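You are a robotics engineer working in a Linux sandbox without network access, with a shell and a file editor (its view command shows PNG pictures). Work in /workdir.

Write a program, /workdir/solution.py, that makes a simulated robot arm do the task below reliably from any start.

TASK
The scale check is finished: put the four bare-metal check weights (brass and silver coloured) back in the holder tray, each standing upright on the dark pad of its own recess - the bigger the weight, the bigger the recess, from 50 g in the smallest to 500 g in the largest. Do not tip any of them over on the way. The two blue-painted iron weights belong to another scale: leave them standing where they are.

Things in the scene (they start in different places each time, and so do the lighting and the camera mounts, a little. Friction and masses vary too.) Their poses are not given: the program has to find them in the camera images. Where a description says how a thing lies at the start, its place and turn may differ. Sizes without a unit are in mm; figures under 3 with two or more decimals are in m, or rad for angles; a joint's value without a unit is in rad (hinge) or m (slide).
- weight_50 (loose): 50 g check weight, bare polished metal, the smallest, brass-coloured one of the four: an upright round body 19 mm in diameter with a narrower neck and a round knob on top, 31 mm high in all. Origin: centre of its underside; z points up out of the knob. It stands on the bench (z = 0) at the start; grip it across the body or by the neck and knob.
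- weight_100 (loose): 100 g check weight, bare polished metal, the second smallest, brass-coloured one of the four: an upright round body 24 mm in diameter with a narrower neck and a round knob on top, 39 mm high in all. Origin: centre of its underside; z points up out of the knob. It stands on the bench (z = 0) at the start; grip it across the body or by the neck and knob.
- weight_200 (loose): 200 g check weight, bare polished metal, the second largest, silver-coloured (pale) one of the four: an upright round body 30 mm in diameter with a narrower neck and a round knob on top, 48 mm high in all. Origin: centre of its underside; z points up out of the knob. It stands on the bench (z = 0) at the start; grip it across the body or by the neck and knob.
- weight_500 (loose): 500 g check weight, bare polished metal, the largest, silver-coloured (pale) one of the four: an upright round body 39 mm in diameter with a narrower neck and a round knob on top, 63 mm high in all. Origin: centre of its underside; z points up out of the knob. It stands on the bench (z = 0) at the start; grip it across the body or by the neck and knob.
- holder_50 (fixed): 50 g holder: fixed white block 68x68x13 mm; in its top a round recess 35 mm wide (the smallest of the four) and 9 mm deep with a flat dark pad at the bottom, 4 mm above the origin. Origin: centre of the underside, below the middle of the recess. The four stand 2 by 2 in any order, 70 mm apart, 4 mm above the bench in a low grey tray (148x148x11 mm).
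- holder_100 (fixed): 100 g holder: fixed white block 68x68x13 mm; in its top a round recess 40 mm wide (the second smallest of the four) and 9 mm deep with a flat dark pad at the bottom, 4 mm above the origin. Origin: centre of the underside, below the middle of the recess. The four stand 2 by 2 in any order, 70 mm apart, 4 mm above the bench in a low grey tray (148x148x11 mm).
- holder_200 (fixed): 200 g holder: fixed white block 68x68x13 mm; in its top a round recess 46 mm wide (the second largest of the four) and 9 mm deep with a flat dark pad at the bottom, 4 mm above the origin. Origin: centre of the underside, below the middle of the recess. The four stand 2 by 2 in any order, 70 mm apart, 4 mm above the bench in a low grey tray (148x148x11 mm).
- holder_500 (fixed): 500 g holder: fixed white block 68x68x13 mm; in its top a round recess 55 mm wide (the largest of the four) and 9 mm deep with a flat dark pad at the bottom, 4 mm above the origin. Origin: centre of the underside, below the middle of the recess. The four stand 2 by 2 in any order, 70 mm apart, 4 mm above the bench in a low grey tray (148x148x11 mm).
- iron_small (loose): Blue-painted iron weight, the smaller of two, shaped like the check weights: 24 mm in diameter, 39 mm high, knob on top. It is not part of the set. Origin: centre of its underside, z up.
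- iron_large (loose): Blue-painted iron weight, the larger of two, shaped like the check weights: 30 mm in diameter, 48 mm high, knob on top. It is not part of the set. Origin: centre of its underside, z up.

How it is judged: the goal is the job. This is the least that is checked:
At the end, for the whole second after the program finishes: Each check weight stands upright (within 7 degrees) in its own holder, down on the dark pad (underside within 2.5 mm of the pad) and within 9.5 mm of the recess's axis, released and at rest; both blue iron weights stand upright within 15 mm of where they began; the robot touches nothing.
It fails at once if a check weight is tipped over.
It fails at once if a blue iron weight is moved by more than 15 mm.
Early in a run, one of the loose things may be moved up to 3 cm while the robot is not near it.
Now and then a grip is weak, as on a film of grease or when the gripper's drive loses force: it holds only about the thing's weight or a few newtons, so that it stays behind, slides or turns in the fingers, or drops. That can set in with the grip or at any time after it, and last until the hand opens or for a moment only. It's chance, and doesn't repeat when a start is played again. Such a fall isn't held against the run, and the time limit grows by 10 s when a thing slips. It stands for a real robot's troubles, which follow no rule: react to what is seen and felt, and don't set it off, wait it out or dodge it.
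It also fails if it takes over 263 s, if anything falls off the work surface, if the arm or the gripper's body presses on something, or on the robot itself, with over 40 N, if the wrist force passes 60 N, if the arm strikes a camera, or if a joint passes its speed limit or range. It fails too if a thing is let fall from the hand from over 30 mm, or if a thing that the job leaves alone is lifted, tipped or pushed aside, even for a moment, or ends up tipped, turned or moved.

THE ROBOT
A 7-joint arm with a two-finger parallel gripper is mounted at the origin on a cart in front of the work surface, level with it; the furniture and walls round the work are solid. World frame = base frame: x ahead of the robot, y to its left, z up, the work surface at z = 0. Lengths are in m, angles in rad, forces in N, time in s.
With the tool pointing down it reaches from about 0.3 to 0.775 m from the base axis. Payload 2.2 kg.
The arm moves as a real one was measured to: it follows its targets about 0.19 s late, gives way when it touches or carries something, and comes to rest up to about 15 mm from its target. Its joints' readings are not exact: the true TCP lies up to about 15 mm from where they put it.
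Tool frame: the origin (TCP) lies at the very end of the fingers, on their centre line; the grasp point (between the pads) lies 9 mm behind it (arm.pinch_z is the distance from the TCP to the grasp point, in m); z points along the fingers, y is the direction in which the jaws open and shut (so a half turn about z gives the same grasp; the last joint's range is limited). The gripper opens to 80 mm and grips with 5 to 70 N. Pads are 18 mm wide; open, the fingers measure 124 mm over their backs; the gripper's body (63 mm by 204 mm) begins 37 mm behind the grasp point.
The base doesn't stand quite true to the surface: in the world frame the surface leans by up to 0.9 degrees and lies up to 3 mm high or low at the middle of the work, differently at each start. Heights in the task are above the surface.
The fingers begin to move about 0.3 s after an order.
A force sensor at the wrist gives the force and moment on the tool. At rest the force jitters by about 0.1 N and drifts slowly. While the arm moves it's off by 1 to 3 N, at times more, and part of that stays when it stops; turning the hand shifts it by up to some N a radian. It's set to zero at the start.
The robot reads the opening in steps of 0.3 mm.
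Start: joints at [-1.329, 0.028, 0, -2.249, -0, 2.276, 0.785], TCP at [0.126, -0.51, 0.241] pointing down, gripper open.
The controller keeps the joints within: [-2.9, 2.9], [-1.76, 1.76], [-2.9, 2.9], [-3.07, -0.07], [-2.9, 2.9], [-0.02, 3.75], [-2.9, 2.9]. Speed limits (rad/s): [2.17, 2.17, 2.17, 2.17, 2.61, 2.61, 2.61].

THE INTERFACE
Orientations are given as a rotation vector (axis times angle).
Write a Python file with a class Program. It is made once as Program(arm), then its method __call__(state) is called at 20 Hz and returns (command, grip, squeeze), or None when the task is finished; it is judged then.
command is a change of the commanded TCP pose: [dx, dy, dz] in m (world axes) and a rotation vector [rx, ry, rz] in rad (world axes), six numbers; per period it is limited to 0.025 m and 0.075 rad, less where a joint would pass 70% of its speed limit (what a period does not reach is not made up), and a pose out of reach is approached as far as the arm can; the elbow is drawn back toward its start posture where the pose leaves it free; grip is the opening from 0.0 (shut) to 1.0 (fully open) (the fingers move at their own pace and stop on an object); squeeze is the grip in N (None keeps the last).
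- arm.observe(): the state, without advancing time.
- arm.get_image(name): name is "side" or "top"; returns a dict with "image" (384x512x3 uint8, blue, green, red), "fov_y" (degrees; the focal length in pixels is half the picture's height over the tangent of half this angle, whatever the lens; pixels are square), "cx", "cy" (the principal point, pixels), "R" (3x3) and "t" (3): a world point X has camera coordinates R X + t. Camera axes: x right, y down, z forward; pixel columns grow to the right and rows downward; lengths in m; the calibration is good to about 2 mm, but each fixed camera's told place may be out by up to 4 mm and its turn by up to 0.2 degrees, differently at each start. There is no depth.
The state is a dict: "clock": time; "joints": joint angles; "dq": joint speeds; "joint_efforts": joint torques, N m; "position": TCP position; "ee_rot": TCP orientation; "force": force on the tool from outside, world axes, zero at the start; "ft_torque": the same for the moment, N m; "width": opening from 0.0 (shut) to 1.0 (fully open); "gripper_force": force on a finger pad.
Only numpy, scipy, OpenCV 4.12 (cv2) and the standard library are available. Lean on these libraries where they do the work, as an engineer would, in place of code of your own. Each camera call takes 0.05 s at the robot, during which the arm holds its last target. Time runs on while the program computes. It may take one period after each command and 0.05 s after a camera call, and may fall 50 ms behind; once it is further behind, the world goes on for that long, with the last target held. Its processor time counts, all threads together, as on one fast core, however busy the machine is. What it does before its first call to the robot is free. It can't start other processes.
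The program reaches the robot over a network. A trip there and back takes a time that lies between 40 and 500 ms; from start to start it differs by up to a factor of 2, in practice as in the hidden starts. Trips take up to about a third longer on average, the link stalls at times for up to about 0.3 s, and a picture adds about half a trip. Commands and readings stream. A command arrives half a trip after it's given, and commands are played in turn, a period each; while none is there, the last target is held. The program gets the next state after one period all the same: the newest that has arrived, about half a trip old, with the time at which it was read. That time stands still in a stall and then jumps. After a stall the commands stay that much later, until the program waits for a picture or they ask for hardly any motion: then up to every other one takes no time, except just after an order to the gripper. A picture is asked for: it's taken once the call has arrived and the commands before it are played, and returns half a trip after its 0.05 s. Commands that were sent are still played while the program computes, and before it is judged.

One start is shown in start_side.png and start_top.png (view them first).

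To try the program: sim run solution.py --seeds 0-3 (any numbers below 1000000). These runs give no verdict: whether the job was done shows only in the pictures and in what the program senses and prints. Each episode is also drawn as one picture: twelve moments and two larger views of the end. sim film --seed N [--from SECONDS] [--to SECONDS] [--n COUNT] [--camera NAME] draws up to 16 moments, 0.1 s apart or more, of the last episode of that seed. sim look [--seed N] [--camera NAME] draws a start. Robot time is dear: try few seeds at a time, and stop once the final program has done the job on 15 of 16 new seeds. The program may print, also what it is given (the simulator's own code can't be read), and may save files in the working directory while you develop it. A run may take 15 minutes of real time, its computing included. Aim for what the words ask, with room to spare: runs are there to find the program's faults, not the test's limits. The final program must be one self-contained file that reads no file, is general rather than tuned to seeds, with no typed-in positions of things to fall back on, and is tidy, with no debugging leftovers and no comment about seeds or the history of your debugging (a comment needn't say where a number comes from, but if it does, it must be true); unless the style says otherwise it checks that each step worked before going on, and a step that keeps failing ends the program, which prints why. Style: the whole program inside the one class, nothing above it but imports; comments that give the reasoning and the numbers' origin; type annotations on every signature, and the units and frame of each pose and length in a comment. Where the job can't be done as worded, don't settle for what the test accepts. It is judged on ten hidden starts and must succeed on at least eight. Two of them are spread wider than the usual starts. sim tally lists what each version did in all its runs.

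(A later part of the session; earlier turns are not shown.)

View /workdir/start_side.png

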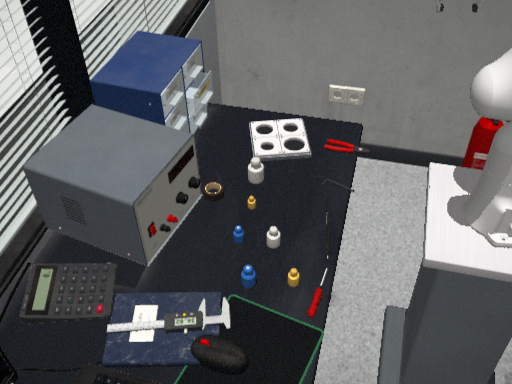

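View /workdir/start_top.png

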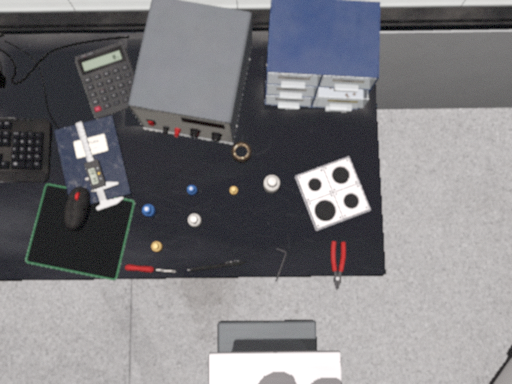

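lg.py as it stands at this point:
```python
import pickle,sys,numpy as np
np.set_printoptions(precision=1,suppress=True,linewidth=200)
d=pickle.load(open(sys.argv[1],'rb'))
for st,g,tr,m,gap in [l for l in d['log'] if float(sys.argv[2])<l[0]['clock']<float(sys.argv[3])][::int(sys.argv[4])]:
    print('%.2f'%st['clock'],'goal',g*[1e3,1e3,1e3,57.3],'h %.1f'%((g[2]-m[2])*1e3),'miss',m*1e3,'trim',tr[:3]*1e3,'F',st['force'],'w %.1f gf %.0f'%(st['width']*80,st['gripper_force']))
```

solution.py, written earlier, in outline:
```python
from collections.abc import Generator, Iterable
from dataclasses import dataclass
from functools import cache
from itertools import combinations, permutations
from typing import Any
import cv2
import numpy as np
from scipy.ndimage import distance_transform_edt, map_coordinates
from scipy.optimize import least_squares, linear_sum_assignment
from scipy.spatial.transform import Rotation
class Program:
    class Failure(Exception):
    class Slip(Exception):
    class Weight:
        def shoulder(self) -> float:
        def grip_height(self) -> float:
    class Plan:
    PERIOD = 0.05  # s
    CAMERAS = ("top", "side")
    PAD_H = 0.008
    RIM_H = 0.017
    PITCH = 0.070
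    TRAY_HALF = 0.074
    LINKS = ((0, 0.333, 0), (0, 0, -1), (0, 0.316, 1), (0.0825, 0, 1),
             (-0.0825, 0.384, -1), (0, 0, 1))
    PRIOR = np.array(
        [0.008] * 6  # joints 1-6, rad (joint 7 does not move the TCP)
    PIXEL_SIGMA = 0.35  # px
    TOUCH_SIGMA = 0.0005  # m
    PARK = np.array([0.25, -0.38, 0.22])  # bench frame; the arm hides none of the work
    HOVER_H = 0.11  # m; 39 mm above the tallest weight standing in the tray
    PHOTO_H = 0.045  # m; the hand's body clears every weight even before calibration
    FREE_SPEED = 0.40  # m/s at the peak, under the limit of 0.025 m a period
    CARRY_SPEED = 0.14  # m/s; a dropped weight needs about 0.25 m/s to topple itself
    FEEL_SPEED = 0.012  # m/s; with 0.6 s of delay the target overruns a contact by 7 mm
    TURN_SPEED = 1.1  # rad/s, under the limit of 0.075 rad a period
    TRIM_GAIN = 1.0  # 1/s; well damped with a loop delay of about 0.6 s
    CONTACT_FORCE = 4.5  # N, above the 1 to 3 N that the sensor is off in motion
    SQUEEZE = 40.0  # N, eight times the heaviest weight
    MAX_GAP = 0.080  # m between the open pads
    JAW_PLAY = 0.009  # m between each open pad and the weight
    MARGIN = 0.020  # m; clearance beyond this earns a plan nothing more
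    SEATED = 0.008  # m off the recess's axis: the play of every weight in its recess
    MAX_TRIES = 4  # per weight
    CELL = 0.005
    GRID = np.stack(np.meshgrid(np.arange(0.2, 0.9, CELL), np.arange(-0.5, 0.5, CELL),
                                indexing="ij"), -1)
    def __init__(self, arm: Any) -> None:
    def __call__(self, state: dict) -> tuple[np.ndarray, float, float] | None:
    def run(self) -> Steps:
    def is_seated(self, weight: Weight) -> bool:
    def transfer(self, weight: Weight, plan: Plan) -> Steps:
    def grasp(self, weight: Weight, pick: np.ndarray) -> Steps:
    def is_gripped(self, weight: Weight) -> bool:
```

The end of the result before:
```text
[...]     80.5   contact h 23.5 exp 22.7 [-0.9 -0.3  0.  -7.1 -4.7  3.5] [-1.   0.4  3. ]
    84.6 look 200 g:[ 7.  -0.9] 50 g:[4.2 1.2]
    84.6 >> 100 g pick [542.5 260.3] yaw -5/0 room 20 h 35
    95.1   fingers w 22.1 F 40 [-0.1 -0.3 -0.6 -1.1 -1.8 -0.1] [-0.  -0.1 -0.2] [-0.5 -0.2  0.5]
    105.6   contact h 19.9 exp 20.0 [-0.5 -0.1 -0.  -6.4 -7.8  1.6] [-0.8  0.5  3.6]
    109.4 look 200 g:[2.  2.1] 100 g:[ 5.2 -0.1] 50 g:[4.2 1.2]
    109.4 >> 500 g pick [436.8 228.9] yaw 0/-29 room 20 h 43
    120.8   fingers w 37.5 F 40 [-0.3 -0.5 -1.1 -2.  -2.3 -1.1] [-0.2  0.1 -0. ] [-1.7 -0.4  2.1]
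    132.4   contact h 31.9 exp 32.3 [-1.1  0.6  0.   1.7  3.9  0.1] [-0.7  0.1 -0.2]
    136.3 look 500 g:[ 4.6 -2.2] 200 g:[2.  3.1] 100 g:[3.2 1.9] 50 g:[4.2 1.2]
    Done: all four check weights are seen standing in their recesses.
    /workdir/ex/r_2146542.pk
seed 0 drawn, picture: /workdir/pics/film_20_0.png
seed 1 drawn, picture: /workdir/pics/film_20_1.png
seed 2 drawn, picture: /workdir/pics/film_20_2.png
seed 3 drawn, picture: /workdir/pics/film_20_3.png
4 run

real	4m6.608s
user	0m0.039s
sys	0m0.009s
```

```bash
cd /workdir; cat > fin.py <<'E'
import pickle,sys,numpy as np,cv2
from solution import Program
L=[]
for f in sys.argv[1:]:
    d=pickle.load(open(f,'rb'));p=Program(None);p.errors=d['errors']
    for n,v,_,_ in d['shots']: p.views[n]=v
    c=np.mean(d['rec'],0);row=[]
    for n in p.CAMERAS:
        u=(p.pixels(n,c)-40).round();I=cv2.getRectSubPix(p.views[n]['image'],(81,81),(u+40).tolist());I=cv2.resize(I,None,fx=6,fy=6,interpolation=2)
        for w,r in zip(p.checks,d['rec']):
            for s in p.outline(n,w,r): cv2.polylines(I,[cv2.convexHull((((s-u+.5)*6-.5)*16).astype('i4'))],True,(0,0,255),1,16,4)
        row.append(I)
    L.append(np.hstack(row))
L+=[L[0]*0]*(len(L)%2)
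cv2.imwrite('Z.png',np.vstack([np.hstack(L[i:i+2]) for i in range(0,len(L),2)]))
E
python3 fin.py ex/r_2146647.pk ex/r_2147094.pk ex/r_2146730.pk ex/r_2146542.pk; python3 lg.py ex/r_2147094.pk 102.5 108 2 | cut -c1-200;echo; python3 lg.py ex/r_2146730.pk 123.5 140 5
```

View /workdir/Z.png

View /workdir/pics/film_20_2.png

```text
102.54 goal [599.3 285.1  14.7 -10. ] h 15.2 miss [-0.8 -0.5 -0.4 -1.1 -0.5 -0. ] trim [ 5.7  8.5 -2.5] F [0.6 1.1 0.4] w 48.0 gf 0
102.65 goal [599.3 285.1  14.7 -10. ] h 15.1 miss [-0.8 -0.5 -0.4 -1.1 -0.5 -0. ] trim [ 5.7  8.5 -2.5] F [0.6 0.9 0.2] w 48.0 gf 0
102.74 goal [599.3 285.1  14.7 -10. ] h 15.1 miss [-0.8 -0.5 -0.4 -1.1 -0.6 -0. ] trim [ 5.7  8.5 -2.5] F [0.6 1.1 0.1] w 44.8 gf 0
102.85 goal [599.3 285.1  14.7 -10. ] h 15.1 miss [-0.8 -0.5 -0.4 -1.1 -0.6 -0. ] trim [ 5.7  8.5 -2.5] F [0.5 0.8 0. ] w 34.7 gf 0
102.94 goal [599.3 285.1  14.7 -10. ] h 15.1 miss [-0.9 -0.4 -0.4 -1.1 -0.4  0. ] trim [ 5.7  8.5 -2.5] F [0.4 1.  0.6] w 28.4 gf 40
103.04 goal [599.3 285.1  14.7 -10. ] h 15.1 miss [-0.9 -0.4 -0.4 -1.1 -0.5  0. ] trim [ 5.7  8.5 -2.5] F [0.3 1.  0.5] w 28.4 gf 40
103.15 goal [599.3 285.1  14.7 -10. ] h 15.1 miss [-0.9 -0.4 -0.4 -1.  -0.4  0. ] trim [ 5.7  8.5 -2.5] F [0.1 1.  0.6] w 28.9 gf 14
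103.24 goal [599.3 285.1  14.7 -10. ] h 15.1 miss [-0.9 -0.3 -0.4 -1.  -0.4  0.1] trim [ 5.7  8.5 -2.5] F [0.2 1.  0.8] w 28.9 gf 11
103.35 goal [599.3 285.1  14.7 -10. ] h 15.1 miss [-0.9 -0.3 -0.4 -1.1 -0.4  0.1] trim [ 5.7  8.5 -2.5] F [0.3 0.7 0.9] w 28.9 gf 11
103.43 goal [599.3 285.1  15.8 -10. ] h 15.1 miss [-0.9 -0.3  0.7 -1.  -0.4  0.1] trim [-5.7 -8.5  2.5] F [0.4 0.9 0.9] w 28.9 gf 11
103.55 goal [599.3 285.1  18.2 -10. ] h 15.1 miss [-0.9 -0.3  3.1 -1.  -0.4  0.1] trim [-5.7 -8.5  2.5] F [0.2 0.9 1. ] w 28.9 gf 11
103.65 goal [599.3 285.1  22.  -10. ] h 15.1 miss [-0.9 -0.3  7.  -1.  -0.4  0.1] trim [-5.7 -8.5  2.5] F [-0.   0.9  1. ] w 28.9 gf 11
103.75 goal [599.3 285.1  27.3 -10. ] h 14.9 miss [-1.   0.4 12.3  0.2 -0.3 -1.6] trim [-5.7 -8.5  2.5] F [0.8 2.9 1.7] w 28.9 gf 11
103.85 goal [599.3 285.1  32.8 -10. ] h 14.7 miss [-0.4  4.8 18.1  6.9 -1.3 -6.4] trim [-5.7 -8.5  2.5] F [0.6 1.9 0.5] w 28.9 gf 11
103.94 goal [599.3 285.1  38.4 -10. ] h 14.9 miss [ 0.2  8.5 23.5 11.2 -2.6 -7.8] trim [-5.7 -8.5  2.5] F [ 0.4  1.2 -0.8] w 28.9 gf 11
104.03 goal [599.3 285.1  44.  -10. ] h 15.7 miss [ 0.6 10.6 28.2 13.2 -2.8 -8.4] trim [-5.7 -8.5  2.5] F [ 0.7  1.2 -0.8] w 28.9 gf 11
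104.14 goal [599.3 285.1  48.5 -10. ] h 18.9 miss [ 0.4 10.8 29.6 12.4 -0.1 -8.9] trim [-5.7 -8.5  2.5] F [ 0.3  1.1 -0.6] w 28.7 gf 11
104.24 goal [599.3 285.1  51.6 -10. ] h 23.5 miss [-0.3 10.6 28.1 10.6  4.6 -9.3] trim [-5.7 -8.5  2.5] F [ 0.4  1.1 -0.4] w 28.4 gf 11
104.34 goal [599.3 285.1  53.4 -10. ] h 29.3 miss [-1.4 10.1 24.1  8.2 10.6 -9.5] trim [-5.7 -8.5  2.5] F [-0.5 -1.1  5.7] w 26.4 gf 11
104.44 goal [599.3 285.1  53.7 -10. ] h 39.7 miss [-4.3 10.  14.   5.6 20.2 -9.3] trim [-5.7 -8.5  2.5] F [0.8 0.1 6.6] w 18.6 gf 11
104.54 goal [599.3 285.1  53.7 -10. ] h 51.1 miss [-6.   9.6  2.6  4.1 25.6 -9.3] trim [-5.7 -8.5  2.5] F [0.8 1.4 1.7] w 4.0 gf 0
104.65 goal [599.3 285.1  53.7 -10. ] h 54.5 miss [ -4.2   9.7  -0.8   5.3  23.5 -10.3] trim [-5.7 -8.5  2.5] F [0.6 1.  1. ] w 0.5 gf 0
104.73 goal [599.3 285.1  53.7 -10. ] h 53.6 miss [ -2.5   9.9   0.1   6.5  20.7 -11.2] trim [-5.7 -8.5  2.5] F [0.6 1.1 0. ] w 0.5 gf 0
104.84 goal [599.3 285.1  53.7 -10. ] h 52.2 miss [ -0.9  10.2   1.5   7.9  17.4 -11.8] trim [-5.7 -8.5  2.5] F [ 0.3  1.1 -0.1] w 0.5 gf 0
104.94 goal [599.3 285.1  53.7 -10. ] h 51.7 miss [ -0.3  10.5   2.    8.4  16.3 -11.8] trim [-5.7 -8.5  2.5] F [0.6 1.1 0.1] w 0.5 gf 0
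105.04 goal [599.3 285.1  53.7 -10. ] h 51.7 miss [ -0.3  10.5   2.1   8.5  16.2 -11.8] trim [-5.7 -8.5  2.5] F [0.6 0.9 0.2] w 0.5 gf 0
105.14 goal [599.3 285.1  53.7 -10. ] h 51.7 miss [ -0.3  10.5   2.1   8.5  16.3 -11.8] trim [-5.7 -8.5  2.5] F [0.4 0.8 0.1] w 0.5 gf 0
105.24 goal [599.3 285.1  53.7 -10. ] h 51.7 miss [ -0.3  10.6   2.1   8.5  16.3 -11.8] trim [-5.7 -8.5  2.5] F [ 0.5  1.  -0. ] w 0.5 gf 0
105.34 goal [599.3 285.1  53.7 -10. ] h 51.7 miss [ -0.3  10.6   2.1   8.5  16.3 -11.7] trim [-5.7 -8.5  2.5] F [0.2 0.9 0.2] w 0.5 gf 0
105.44 goal [599.3 285.1  53.7 -10. ] h 51.7 miss [ -0.4  10.6   2.1   8.6  16.3 -11.7] trim [-5.7 -8.5  2.5] F [0.6 0.9 0.2] w 0.5 gf 0
105.54 goal [599.3 285.1  53.7 -10. ] h 51.7 miss [ -0.4  10.7   2.1   8.6  16.3 -11.6] trim [-5.7 -8.5  2.5] F [0.4 1.1 0. ] w 0.5 gf 0
105.64 goal [599.3 285.1  53.7 -10. ] h 51.7 miss [ -0.4  10.7   2.1   8.7  16.4 -11.7] trim [-5.7 -8.5  2.5] F [0.6 0.9 0. ] w 0.5 gf 0
105.74 goal [599.3 285.1  53.7 -10. ] h 51.7 miss [ -0.4  10.7   2.1   8.8  16.4 -11.7] trim [-5.7 -8.5  2.5] F [0.4 0.9 0.1] w 0.8 gf 0
105.84 goal [599.3 285.1  53.7 -10. ] h 51.7 miss [ -0.4  10.7   2.1   9.   16.5 -11.8] trim [-5.7 -8.5  2.5] F [0.4 1.1 0. ] w 8.0 gf 0
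105.94 goal [599.3 285.1  53.7 -10. ] h 51.7 miss [ -0.4  10.7   2.1   9.1  16.5 -11.8] trim [-5.7 -8.5  2.5] F [0.5 1.2 0.1] w 17.6 gf 0
106.05 goal [599.3 285.1  53.7 -10. ] h 51.7 miss [ -0.4  10.7   2.1   9.2  16.5 -11.8] trim [-5.7 -8.5  2.5] F [ 0.4  0.9 -0. ] w 28.4 gf 0
106.13 goal [599.3 285.1  53.7 -10. ] h 51.7 miss [ -0.4  10.7   2.1   9.3  16.6 -11.8] trim [-5.7 -8.5  2.5] F [ 0.2  0.9 -0.1] w 36.7 gf 0
106.23 goal [599.3 285.1  53.7 -10. ] h 51.7 miss [ -0.4  10.7   2.1   9.3  16.6 -11.9] trim [-5.7 -8.5  2.5] F [0.3 1.1 0.2] w 45.8 gf 0
106.35 goal [599.3 285.1  53.7 -10. ] h 51.7 miss [ -0.4  10.7   2.1   9.4  16.7 -11.9] trim [-5.7 -8.5  2.5] F [ 0.3  1.2 -0.1] w 47.8 gf 0
106.44 goal [599.3 285.1  53.7 -10. ] h 51.7 miss [ -0.4  10.7   2.1   9.5  16.7 -11.9] trim [-5.7 -8.5  2.5] F [ 0.4  0.9 -0.1] w 48.0 gf 0
106.54 goal [599.3 285.1  53.7 -10. ] h 51.7 miss [ -0.4  10.8   2.1   9.6  16.7 -11.9] trim [-5.7 -8.5  2.5] F [0.4 0.8 0.3] w 48.0 gf 0
106.64 goal [599.3 285.1  56.4 -10. ] h 51.7 miss [ -0.4  10.8   4.7   9.7  16.8 -12. ] trim [ 5.7  8.5 -2.5] F [0.4 0.9 0.1] w 48.0 gf 0
106.73 goal [599.3 285.1  62.5 -10. ] h 51.7 miss [ -0.4  10.8  10.9   9.7  16.8 -12. ] trim [ 5.7  8.5 -2.5] F [0.3 0.9 0.1] w 48.0 gf 0
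106.84 goal [599.3 285.1  72.2 -10. ] h 51.7 miss [ -0.4  10.8  20.5   9.8  16.8 -12. ] trim [ 5.7  8.5 -2.5] F [0.2 0.9 0.1] w 48.0 gf 0
106.94 goal [599.3 285.1  85.4 -10. ] h 51.8 miss [ -0.4  10.4  33.6   9.1  16.8 -11.5] trim [ 5.7  8.5 -2.5] F [-0.4 -0.  -0.4] w 48.0 gf 0
107.03 goal [599.3 285.1  96.8 -10. ] h 53.3 miss [-1.9  6.6 43.5  2.2 19.6 -8.5] trim [ 5.7  8.5 -2.5] F [1.  0.5 0.3] w 48.0 gf 0
107.15 goal [599.3 285.1 104.7 -10. ] h 57.0 miss [-4.4  1.3 47.7 -4.6 26.8 -9.7] trim [ 5.7  8.5 -2.5] F [0.6 1.  1. ] w 48.0 gf 0
107.25 goal [599.3 285.1 109.1 -10. ] h 60.9 miss [ -6.5  -1.4  48.2  -6.8  29.7 -10.7] trim [ 5.7  8.5 -2.5] F [ 0.6  1.4 -0. ] w 48.0 gf 0
107.34 goal [598.1 282.9 110.4 -10. ] h 67.1 miss [ -9.4  -4.6  43.3  -7.   29.8 -10.5] trim [ 5.2  7.7 -2.3] F [ 0.7  0.6 -0.6] w 48.0 gf 0
107.44 goal [592.4 272.  112.2 -10. ] h 77.5 miss [-16.7 -16.2  34.7  -7.   30.  -10. ] trim [ 4.2  6.2 -1.9] F [ 0.9  1.1 -0.4] w 48.0 gf 0
107.54 goal [582.  252.3 115.4 -10. ] h 89.1 miss [-28.  -36.3  26.3  -7.4  31.   -9.6] trim [ 3.4  5.  -1.5] F [ 0.7  0.8 -0.3] w 48.0 gf 0
107.65 goal [567.1 223.9 120.1 -10. ] h 99.1 miss [-43.5 -65.   21.   -8.   32.4  -9.1] trim [ 2.7  4.1 -1.2] F [0.5 0.8 0.8] w 48.0 gf 0
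107.74 goal [548.7 188.9 125.9 -10. ] h 103.9 miss [ -62.2 -100.    22.    -8.2   33.3   -9. ] trim [ 2.2  3.3 -1. ] F [1.1 1.1 0.7] w 48.0 gf 0
107.84 goal [530.3 153.8 131.7 -10. ] h 105.0 miss [ -78.4 -131.5   26.7   -5.5   30.9   -7.1] trim [ 1.8  2.7 -0.8] F [0.7 2.  0.8] w 48.0 gf 0
107.95 goal [511.9 118.8 137.5 -10. ] h 104.3 miss [ -89.4 -152.7   33.2    4.3   17.4   -6.6] trim [ 1.5  2.2 -0.6] F [ 0.5  2.  -0.1] w 48.0 gf 0

123.53 goal [428.  275.8  24.3  -5. ] h 25.3 miss [-0.6 -0.8 -0.9 -1.9 -2.4 -0.1] trim [ 4.1  7.4 -2.9] F [0.1 0.3 0. ] w 57.1 gf 0
123.78 goal [428.  275.8  24.3  -5. ] h 25.2 miss [-0.6 -0.7 -0.9 -1.6 -2.5 -0.1] trim [ 4.1  7.4 -2.9] F [0.1 0.3 0. ] w 57.1 gf 0
124.02 goal [428.  275.8  24.3  -5. ] h 25.1 miss [-0.5 -0.7 -0.8 -1.5 -2.6 -0.1] trim [ 4.1  7.4 -2.9] F [-0.1  0.1  0.2] w 42.2 gf 0
124.27 goal [428.  275.8  24.3  -5. ] h 25.1 miss [-0.8 -0.4 -0.8 -1.4 -2.6  0.1] trim [ 4.1  7.4 -2.9] F [-1.5 -0.9  3.1] w 37.0 gf 40
124.53 goal [428.  275.8  29.8  -5. ] h 25.1 miss [-0.8 -0.4  4.7 -1.4 -2.7  0.1] trim [-4.1 -7.4  2.9] F [-1.9 -1.4  4.8] w 37.0 gf 40
124.78 goal [428.  275.8  43.2  -5. ] h 25.1 miss [-1.   1.3 18.1  2.2 -1.4 -3.7] trim [-4.1 -7.4  2.9] F [-0.5  1.7  0.2] w 37.0 gf 40
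125.03 goal [428.  275.8  57.8  -5. ] h 25.3 miss [-0.5  6.  32.5  8.2 -1.8 -5.5] trim [-4.1 -7.4  2.9] F [ 0.1  0.3 -5.3] w 37.0 gf 40
125.28 goal [428.  275.8  66.9  -5. ] h 30.5 miss [ 0.7  9.1 36.4 15.5 -8.5 -6.1] trim [-4.1 -7.4  2.9] F [ 0.2  0.1 -6.3] w 37.0 gf 40
125.53 goal [428.  275.8  68.   -5. ] h 45.8 miss [-0.6  8.5 22.2 17.5 -6.6 -7.6] trim [-4.1 -7.4  2.9] F [-0.2  0.1 -5.8] w 37.0 gf 40
125.78 goal [428.  275.8  68.   -5. ] h 56.1 miss [-0.4  8.7 11.9 18.2 -4.  -8.6] trim [-4.1 -7.4  2.9] F [ 0.5  0.4 -5.4] w 37.0 gf 40
126.03 goal [428.  275.8  68.   -5. ] h 57.2 miss [ 0.7  9.6 10.8 19.3 -4.3 -9.3] trim [-4.  -6.   4.5] F [-0.   0.3 -5.8] w 37.0 gf 40
126.28 goal [428.  275.8  68.   -5. ] h 56.9 miss [ 1.1  9.9 11.1 20.1 -4.9 -9.3] trim [-3.8 -3.5  7.3] F [-0.1  0.2 -5.9] w 37.0 gf 40
126.53 goal [428.  275.8  68.   -5. ] h 57.8 miss [ 1.2  8.7 10.2 17.4 -4.5 -7.6] trim [-3.5 -1.2 10. ] F [ 0.3  0.3 -6.2] w 37.0 gf 40
126.78 goal [428.  275.8  68.   -5. ] h 60.5 miss [ 0.9  6.6  7.5 12.7 -1.7 -5.4] trim [-3.2  0.7 12.1] F [ 0.2  0.5 -6.2] w 37.0 gf 40
127.02 goal [428.  275.8  68.   -5. ] h 63.2 miss [ 0.8  4.8  4.8  8.9  0.  -3.3] trim [-3.   2.1 13.6] F [ 0.1  0.4 -5.7] w 37.0 gf 40
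127.28 goal [428.  275.8  68.   -5. ] h 65.5 miss [ 0.8  3.4  2.5  5.8  1.  -1.5] trim [-2.8  3.  14.4] F [-0.3  0.4 -5.6] w 37.0 gf 40
127.53 goal [423.1 263.7  68.   -4.4] h 67.0 miss [-4.1 -9.6  1.   3.6  1.4 10.2] trim [-1.7  1.8 14.8] F [-0.1  0.4 -5.7] w 37.0 gf 40
127.78 goal [414.1 232.9  68.   -3.1] h 68.2 miss [-13.1 -40.8  -0.2   2.6   1.3  32.1] trim [-1.   1.1 14.9] F [ 0.   0.5 -5.8] w 37.0 gf 40
128.03 goal [408.1 198.8  68.   -1.8] h 68.0 miss [-15.6 -64.8   0.    9.9  -4.9  38. ] trim [-0.6  0.6 14.8] F [ 0.1  1.1 -6. ] w 37.0 gf 40
128.12 goal [405.2 164.2  68.   -0.7] h 67.9 miss [-15.4 -89.1   0.1  15.4 -11.5  49.8] trim [-0.3  0.4 14.8] F [ 0.3  0.6 -5.9] w 37.0 gf 40
128.53 goal [405.  129.5  68.    0.4] h 70.0 miss [ -5.5 -72.6  -2.   25.5 -26.9  43.2] trim [-0.2  0.2 14.6] F [ 0.  -0.3 -5.7] w 37.0 gf 40
128.78 goal [407.5  94.8  68.    1.5] h 70.7 miss [  0.8 -88.7  -2.7  23.1 -26.8  41.4] trim [-0.1  0.1 13.9] F [-0.6  1.4 -5.6] w 37.0 gf 40
129.03 goal [412.7  60.5  68.    2.5] h 70.2 miss [  6.7 -86.6  -2.2  23.3 -29.1  42.8] trim [-0.1  0.1 13.3] F [ 0.   0.2 -6. ] w 37.0 gf 40
129.28 goal [420.7  26.8  68.    3.5] h 70.5 miss [ 14.2 -83.3  -2.5  21.6 -30.4  41.7] trim [-0.   0.  12.7] F [-0.3 -0.  -6.1] w 37.0 gf 40
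129.53 goal [431.9  -6.1  68.    4.5] h 70.6 miss [ 22.7 -83.3  -2.6  19.5 -31.2  41.3] trim [-0.   0.  12.1] F [-0.1  0.5 -6.1] w 37.0 gf 40
129.78 goal [446.6 -37.5  68.    5.5] h 70.9 miss [ 32.5 -80.6  -2.9  16.9 -31.   41.1] trim [-0.   0.  11.4] F [ 0.4  0.1 -6. ] w 37.0 gf 40
130.03 goal [464.9 -67.   68.    6.5] h 72.5 miss [ 46.2 -75.9  -4.5  13.1 -27.1  40.5] trim [-0.   0.  10.5] F [-0.1  1.  -5.4] w 37.0 gf 40
130.28 goal [487.1 -93.6  68.    7.6] h 76.5 miss [ 56.7 -71.5  -8.5  10.2 -10.6  40.2] trim [-0.   0.   8.7] F [ 0.   0.1 -5. ] w 37.0 gf 40
130.53 goal [ 513.1 -116.6   68.     8.6] h 76.1 miss [ 66.  -64.5  -8.1  12.1   3.4  39.6] trim [-0.   0.   6.6] F [-0.1  1.1 -5.4] w 37.0 gf 40
130.78 goal [ 541.6 -134.8   68.     9.5] h 74.4 miss [ 75.1 -54.   -6.4  15.2   4.3  38.6] trim [-0.   0.   4.8] F [ 0.   0.7 -6.1] w 37.0 gf 40
131.03 goal [ 557.3 -142.4   68.    10. ] h 72.8 miss [ 67.6 -35.5  -4.8  19.    3.2  29.5] trim [-0.   0.   3.4] F [-0.2  0.4 -5.4] w 37.0 gf 40
131.28 goal [ 558.1 -142.7   68.    10. ] h 70.7 miss [ 41.5 -15.5  -2.7  20.3   2.   12.7] trim [-0.   0.   3.2] F [-0.4 -0.  -5.6] w 37.0 gf 40
131.53 goal [ 558.1 -142.7   68.    10. ] h 67.9 miss [16.7 -2.3  0.1 19.8  2.5  0.9] trim [-0.   0.   3.2] F [ 0.4  0.3 -5.9] w 37.0 gf 40
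131.78 goal [ 558.1 -142.7   68.    10. ] h 63.7 miss [ 6.   1.4  4.3 17.7  2.6 -2.5] trim [1.5 0.2 3.9] F [ 0.4  0.1 -5.5] w 37.0 gf 40
132.03 goal [ 558.1 -142.7   68.    10. ] h 62.6 miss [ 5.4  0.6  5.4 14.6  2.3 -2.6] trim [2.9 0.4 5.2] F [ 0.1  0.5 -5.8] w 37.0 gf 40
132.28 goal [ 558.1 -142.7   68.    10. ] h 62.9 miss [ 4.9  0.4  5.1 11.2  2.4 -1.5] trim [4.2 0.6 6.5] F [-0.   0.6 -5.8] w 37.0 gf 40
132.52 goal [ 558.1 -142.7   68.    10. ] h 64.1 miss [ 3.5  0.2  3.9  6.8  2.1 -0.6] trim [5.2 0.7 7.6] F [-0.2  0.4 -5.9] w 37.0 gf 40
132.78 goal [ 558.1 -142.7   68.    10. ] h 65.5 miss [1.9 0.  2.5 2.5 1.7 0.3] trim [5.8 0.7 8.4] F [-0.3  0.4 -5.7] w 37.0 gf 40
133.03 goal [ 558.1 -142.7   65.    10. ] h 66.7 miss [ 0.7 -0.1 -1.7 -0.8  1.4  0.9] trim [6.1 0.7 8.4] F [-0.3  0.6 -5.8] w 37.0 gf 40
133.28 goal [ 558.1 -142.7   62.    10. ] h 67.5 miss [-0.3 -0.3 -5.5 -3.6  1.3  1.4] trim [6.1 0.6 8.4] F [ 0.   0.3 -5.7] w 37.0 gf 40
133.53 goal [ 558.1 -142.7   59.    10. ] h 67.4 miss [-0.5 -0.6 -8.4 -5.7  1.2  1.8] trim [6.  0.5 8.4] F [ 0.1  0.7 -5.6] w 37.0 gf 40
133.78 goal [ 558.1 -142.7   56.    10. ] h 64.9 miss [ 0.1 -0.9 -8.9 -8.  -2.1  2.2] trim [5.9 0.3 8.4] F [ 0.   0.3 -5.8] w 37.0 gf 40
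134.03 goal [ 558.1 -142.7   53.    10. ] h 62.0 miss [  0.7  -1.1  -9.  -10.   -5.9   2.5] trim [6.1 0.  8.4] F [-0.2  0.1 -5.8] w 37.0 gf 40
134.28 goal [ 558.1 -142.7   50.    10. ] h 59.3 miss [  1.2  -1.3  -9.3 -11.6  -9.5   2.7] trim [ 6.3 -0.3  8.4] F [-0.   0.2 -5.7] w 37.0 gf 40
134.53 goal [ 558.1 -142.7   47.    10. ] h 56.5 miss [  1.7  -1.3  -9.5 -12.1 -13.3   1.6] trim [ 6.7 -0.6  8.4] F [ 0.2  0.5 -5.8] w 37.0 gf 40
134.78 goal [ 558.1 -142.7   44.    10. ] h 53.9 miss [  2.2  -1.   -9.9 -11.5 -17.3  -0.8] trim [ 7.2 -0.9  8.4] F [-0.1  0.8 -5.9] w 37.0 gf 40
135.03 goal [ 558.1 -142.7   41.    10. ] h 51.4 miss [  2.7  -0.8 -10.4 -10.7 -20.9  -3.3] trim [ 7.8 -1.1  8.4] F [ 0.3  0.3 -5.4] w 37.0 gf 40
135.28 goal [ 558.1 -142.7   38.    10. ] h 48.6 miss [  2.4  -0.4 -10.6  -8.2 -19.   -5.6] trim [ 8.4 -1.2  8.4] F [-0.2  0.3 -5.3] w 37.0 gf 40
135.53 goal [ 558.1 -142.7   35.    10. ] h 45.5 miss [  1.8  -0.  -10.5  -5.5 -14.8  -7.6] trim [ 8.9 -1.3  8.4] F [ 0.   0.5 -5.8] w 37.0 gf 40
135.78 goal [ 558.1 -142.7   32.    10. ] h 42.5 miss [  1.2   0.3 -10.5  -3.   -9.8  -9. ] trim [ 9.3 -1.2  8.4] F [-0.1  0.7 -5.7] w 37.0 gf 40
136.03 goal [ 558.1 -142.7   29.    10. ] h 39.5 miss [  0.7   0.5 -10.5  -1.   -5.2  -9.9] trim [ 9.5 -1.1  8.4] F [-0.1  0.3 -5.4] w 37.0 gf 40
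136.28 goal [ 558.1 -142.7   26.    10. ] h 36.5 miss [  0.3   0.6 -10.5   0.2  -1.9 -10.3] trim [ 9.6 -1.   8.4] F [-0.1  0.3 -5.9] w 37.0 gf 40
136.53 goal [ 558.1 -142.7   23.    10. ] h 33.6 miss [  0.1   0.6 -10.6   0.8   0.3 -10.3] trim [ 9.7 -0.8  8.4] F [-0.4  0.6 -4.9] w 37.0 gf 40
136.78 goal [ 558.1 -142.7   20.    10. ] h 33.6 miss [ -0.8   0.6 -13.6   1.4   3.5 -10.2] trim [ 9.6 -0.7  8.4] F [-0.6  0.8 -3. ] w 37.0 gf 40
137.03 goal [ 558.1 -142.7   33.5   10. ] h 33.5 miss [-1.1  0.7  0.   1.7  5.4 -7.8] trim [ 9.4 -0.6  8.4] F [-0.9  0.8 -1. ] w 37.0 gf 40
137.28 goal [ 558.1 -142.7   33.5   10. ] h 33.5 miss [-1.5  0.7  0.1  2.1  6.9 -5. ] trim [ 9.4 -0.6  8.4] F [-1.3  1.1  0.4] w 37.0 gf 40
137.53 goal [ 558.1 -142.7   33.5   10. ] h 33.5 miss [-1.7  0.8  0.1  2.4  7.9 -2.6] trim [ 9.4 -0.6  8.4] F [-2.3  1.   1.3] w 37.0 gf 40
137.78 goal [ 558.1 -142.7   33.5   10. ] h 33.9 miss [-2.4  0.7 -0.4  2.6  9.2 -2.2] trim [ 9.4 -0.6  8.4] F [-0.4  0.7 -5.8] w 37.0 gf 40
138.03 goal [ 558.1 -142.7   33.5   10. ] h 37.3 miss [-6.5  1.8 -3.8  4.9 17.7 -2.1] trim [ 9.4 -0.6  8.4] F [-0.2  0.7 -0.1] w 51.5 gf 0
138.28 goal [ 558.1 -142.7   33.5   10. ] h 39.2 miss [-8.5  2.5 -5.6  6.  22.  -2. ] trim [ 9.4 -0.6  8.4] F [-0.2  0.5  0.1] w 57.1 gf 0
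138.53 goal [ 558.1 -142.7   38.8   10. ] h 39.1 miss [-8.5  2.5 -0.4  6.  22.  -2. ] trim [-9.4  0.6 -8.4] F [-0.1  0.6 -0.1] w 57.1 gf 0
138.78 goal [ 558.1 -142.7   64.8   10. ] h 39.0 miss [-8.3  2.5 25.8  6.  21.6 -2.4] trim [-9.4  0.6 -8.4] F [0.5 0.5 0.5] w 57.1 gf 0
139.03 goal [ 558.1 -142.7   97.    10. ] h 31.4 miss [ 4.1  2.  65.6 -0.9 -6.7 -8.7] trim [-9.4  0.6 -8.4] F [-0.1  0.3 -0.8] w 57.1 gf 0
139.28 goal [ 558.1 -142.7  110.    10. ] h 47.7 miss [  3.    2.4  62.3  -3.6 -12.3  -9.7] trim [-9.4  0.6 -8.4] F [ 0.2  0.2 -0.8] w 57.1 gf 0
139.53 goal [ 530.5 -163.9  119.8   10. ] h 85.4 miss [-28.5 -18.4  34.4  -5.   -9.  -10.1] trim [-5.5  0.3 -4.9] F [0.3 0.6 0.6] w 57.1 gf 0
139.78 goal [ 462.7 -216.2  144.    10. ] h 101.9 miss [-94.6 -70.1  42.1  -4.6  -4.4  -9.3] trim [-3.3  0.2 -2.9] F [ 0.2  1.  -0. ] w 57.1 gf 0
```

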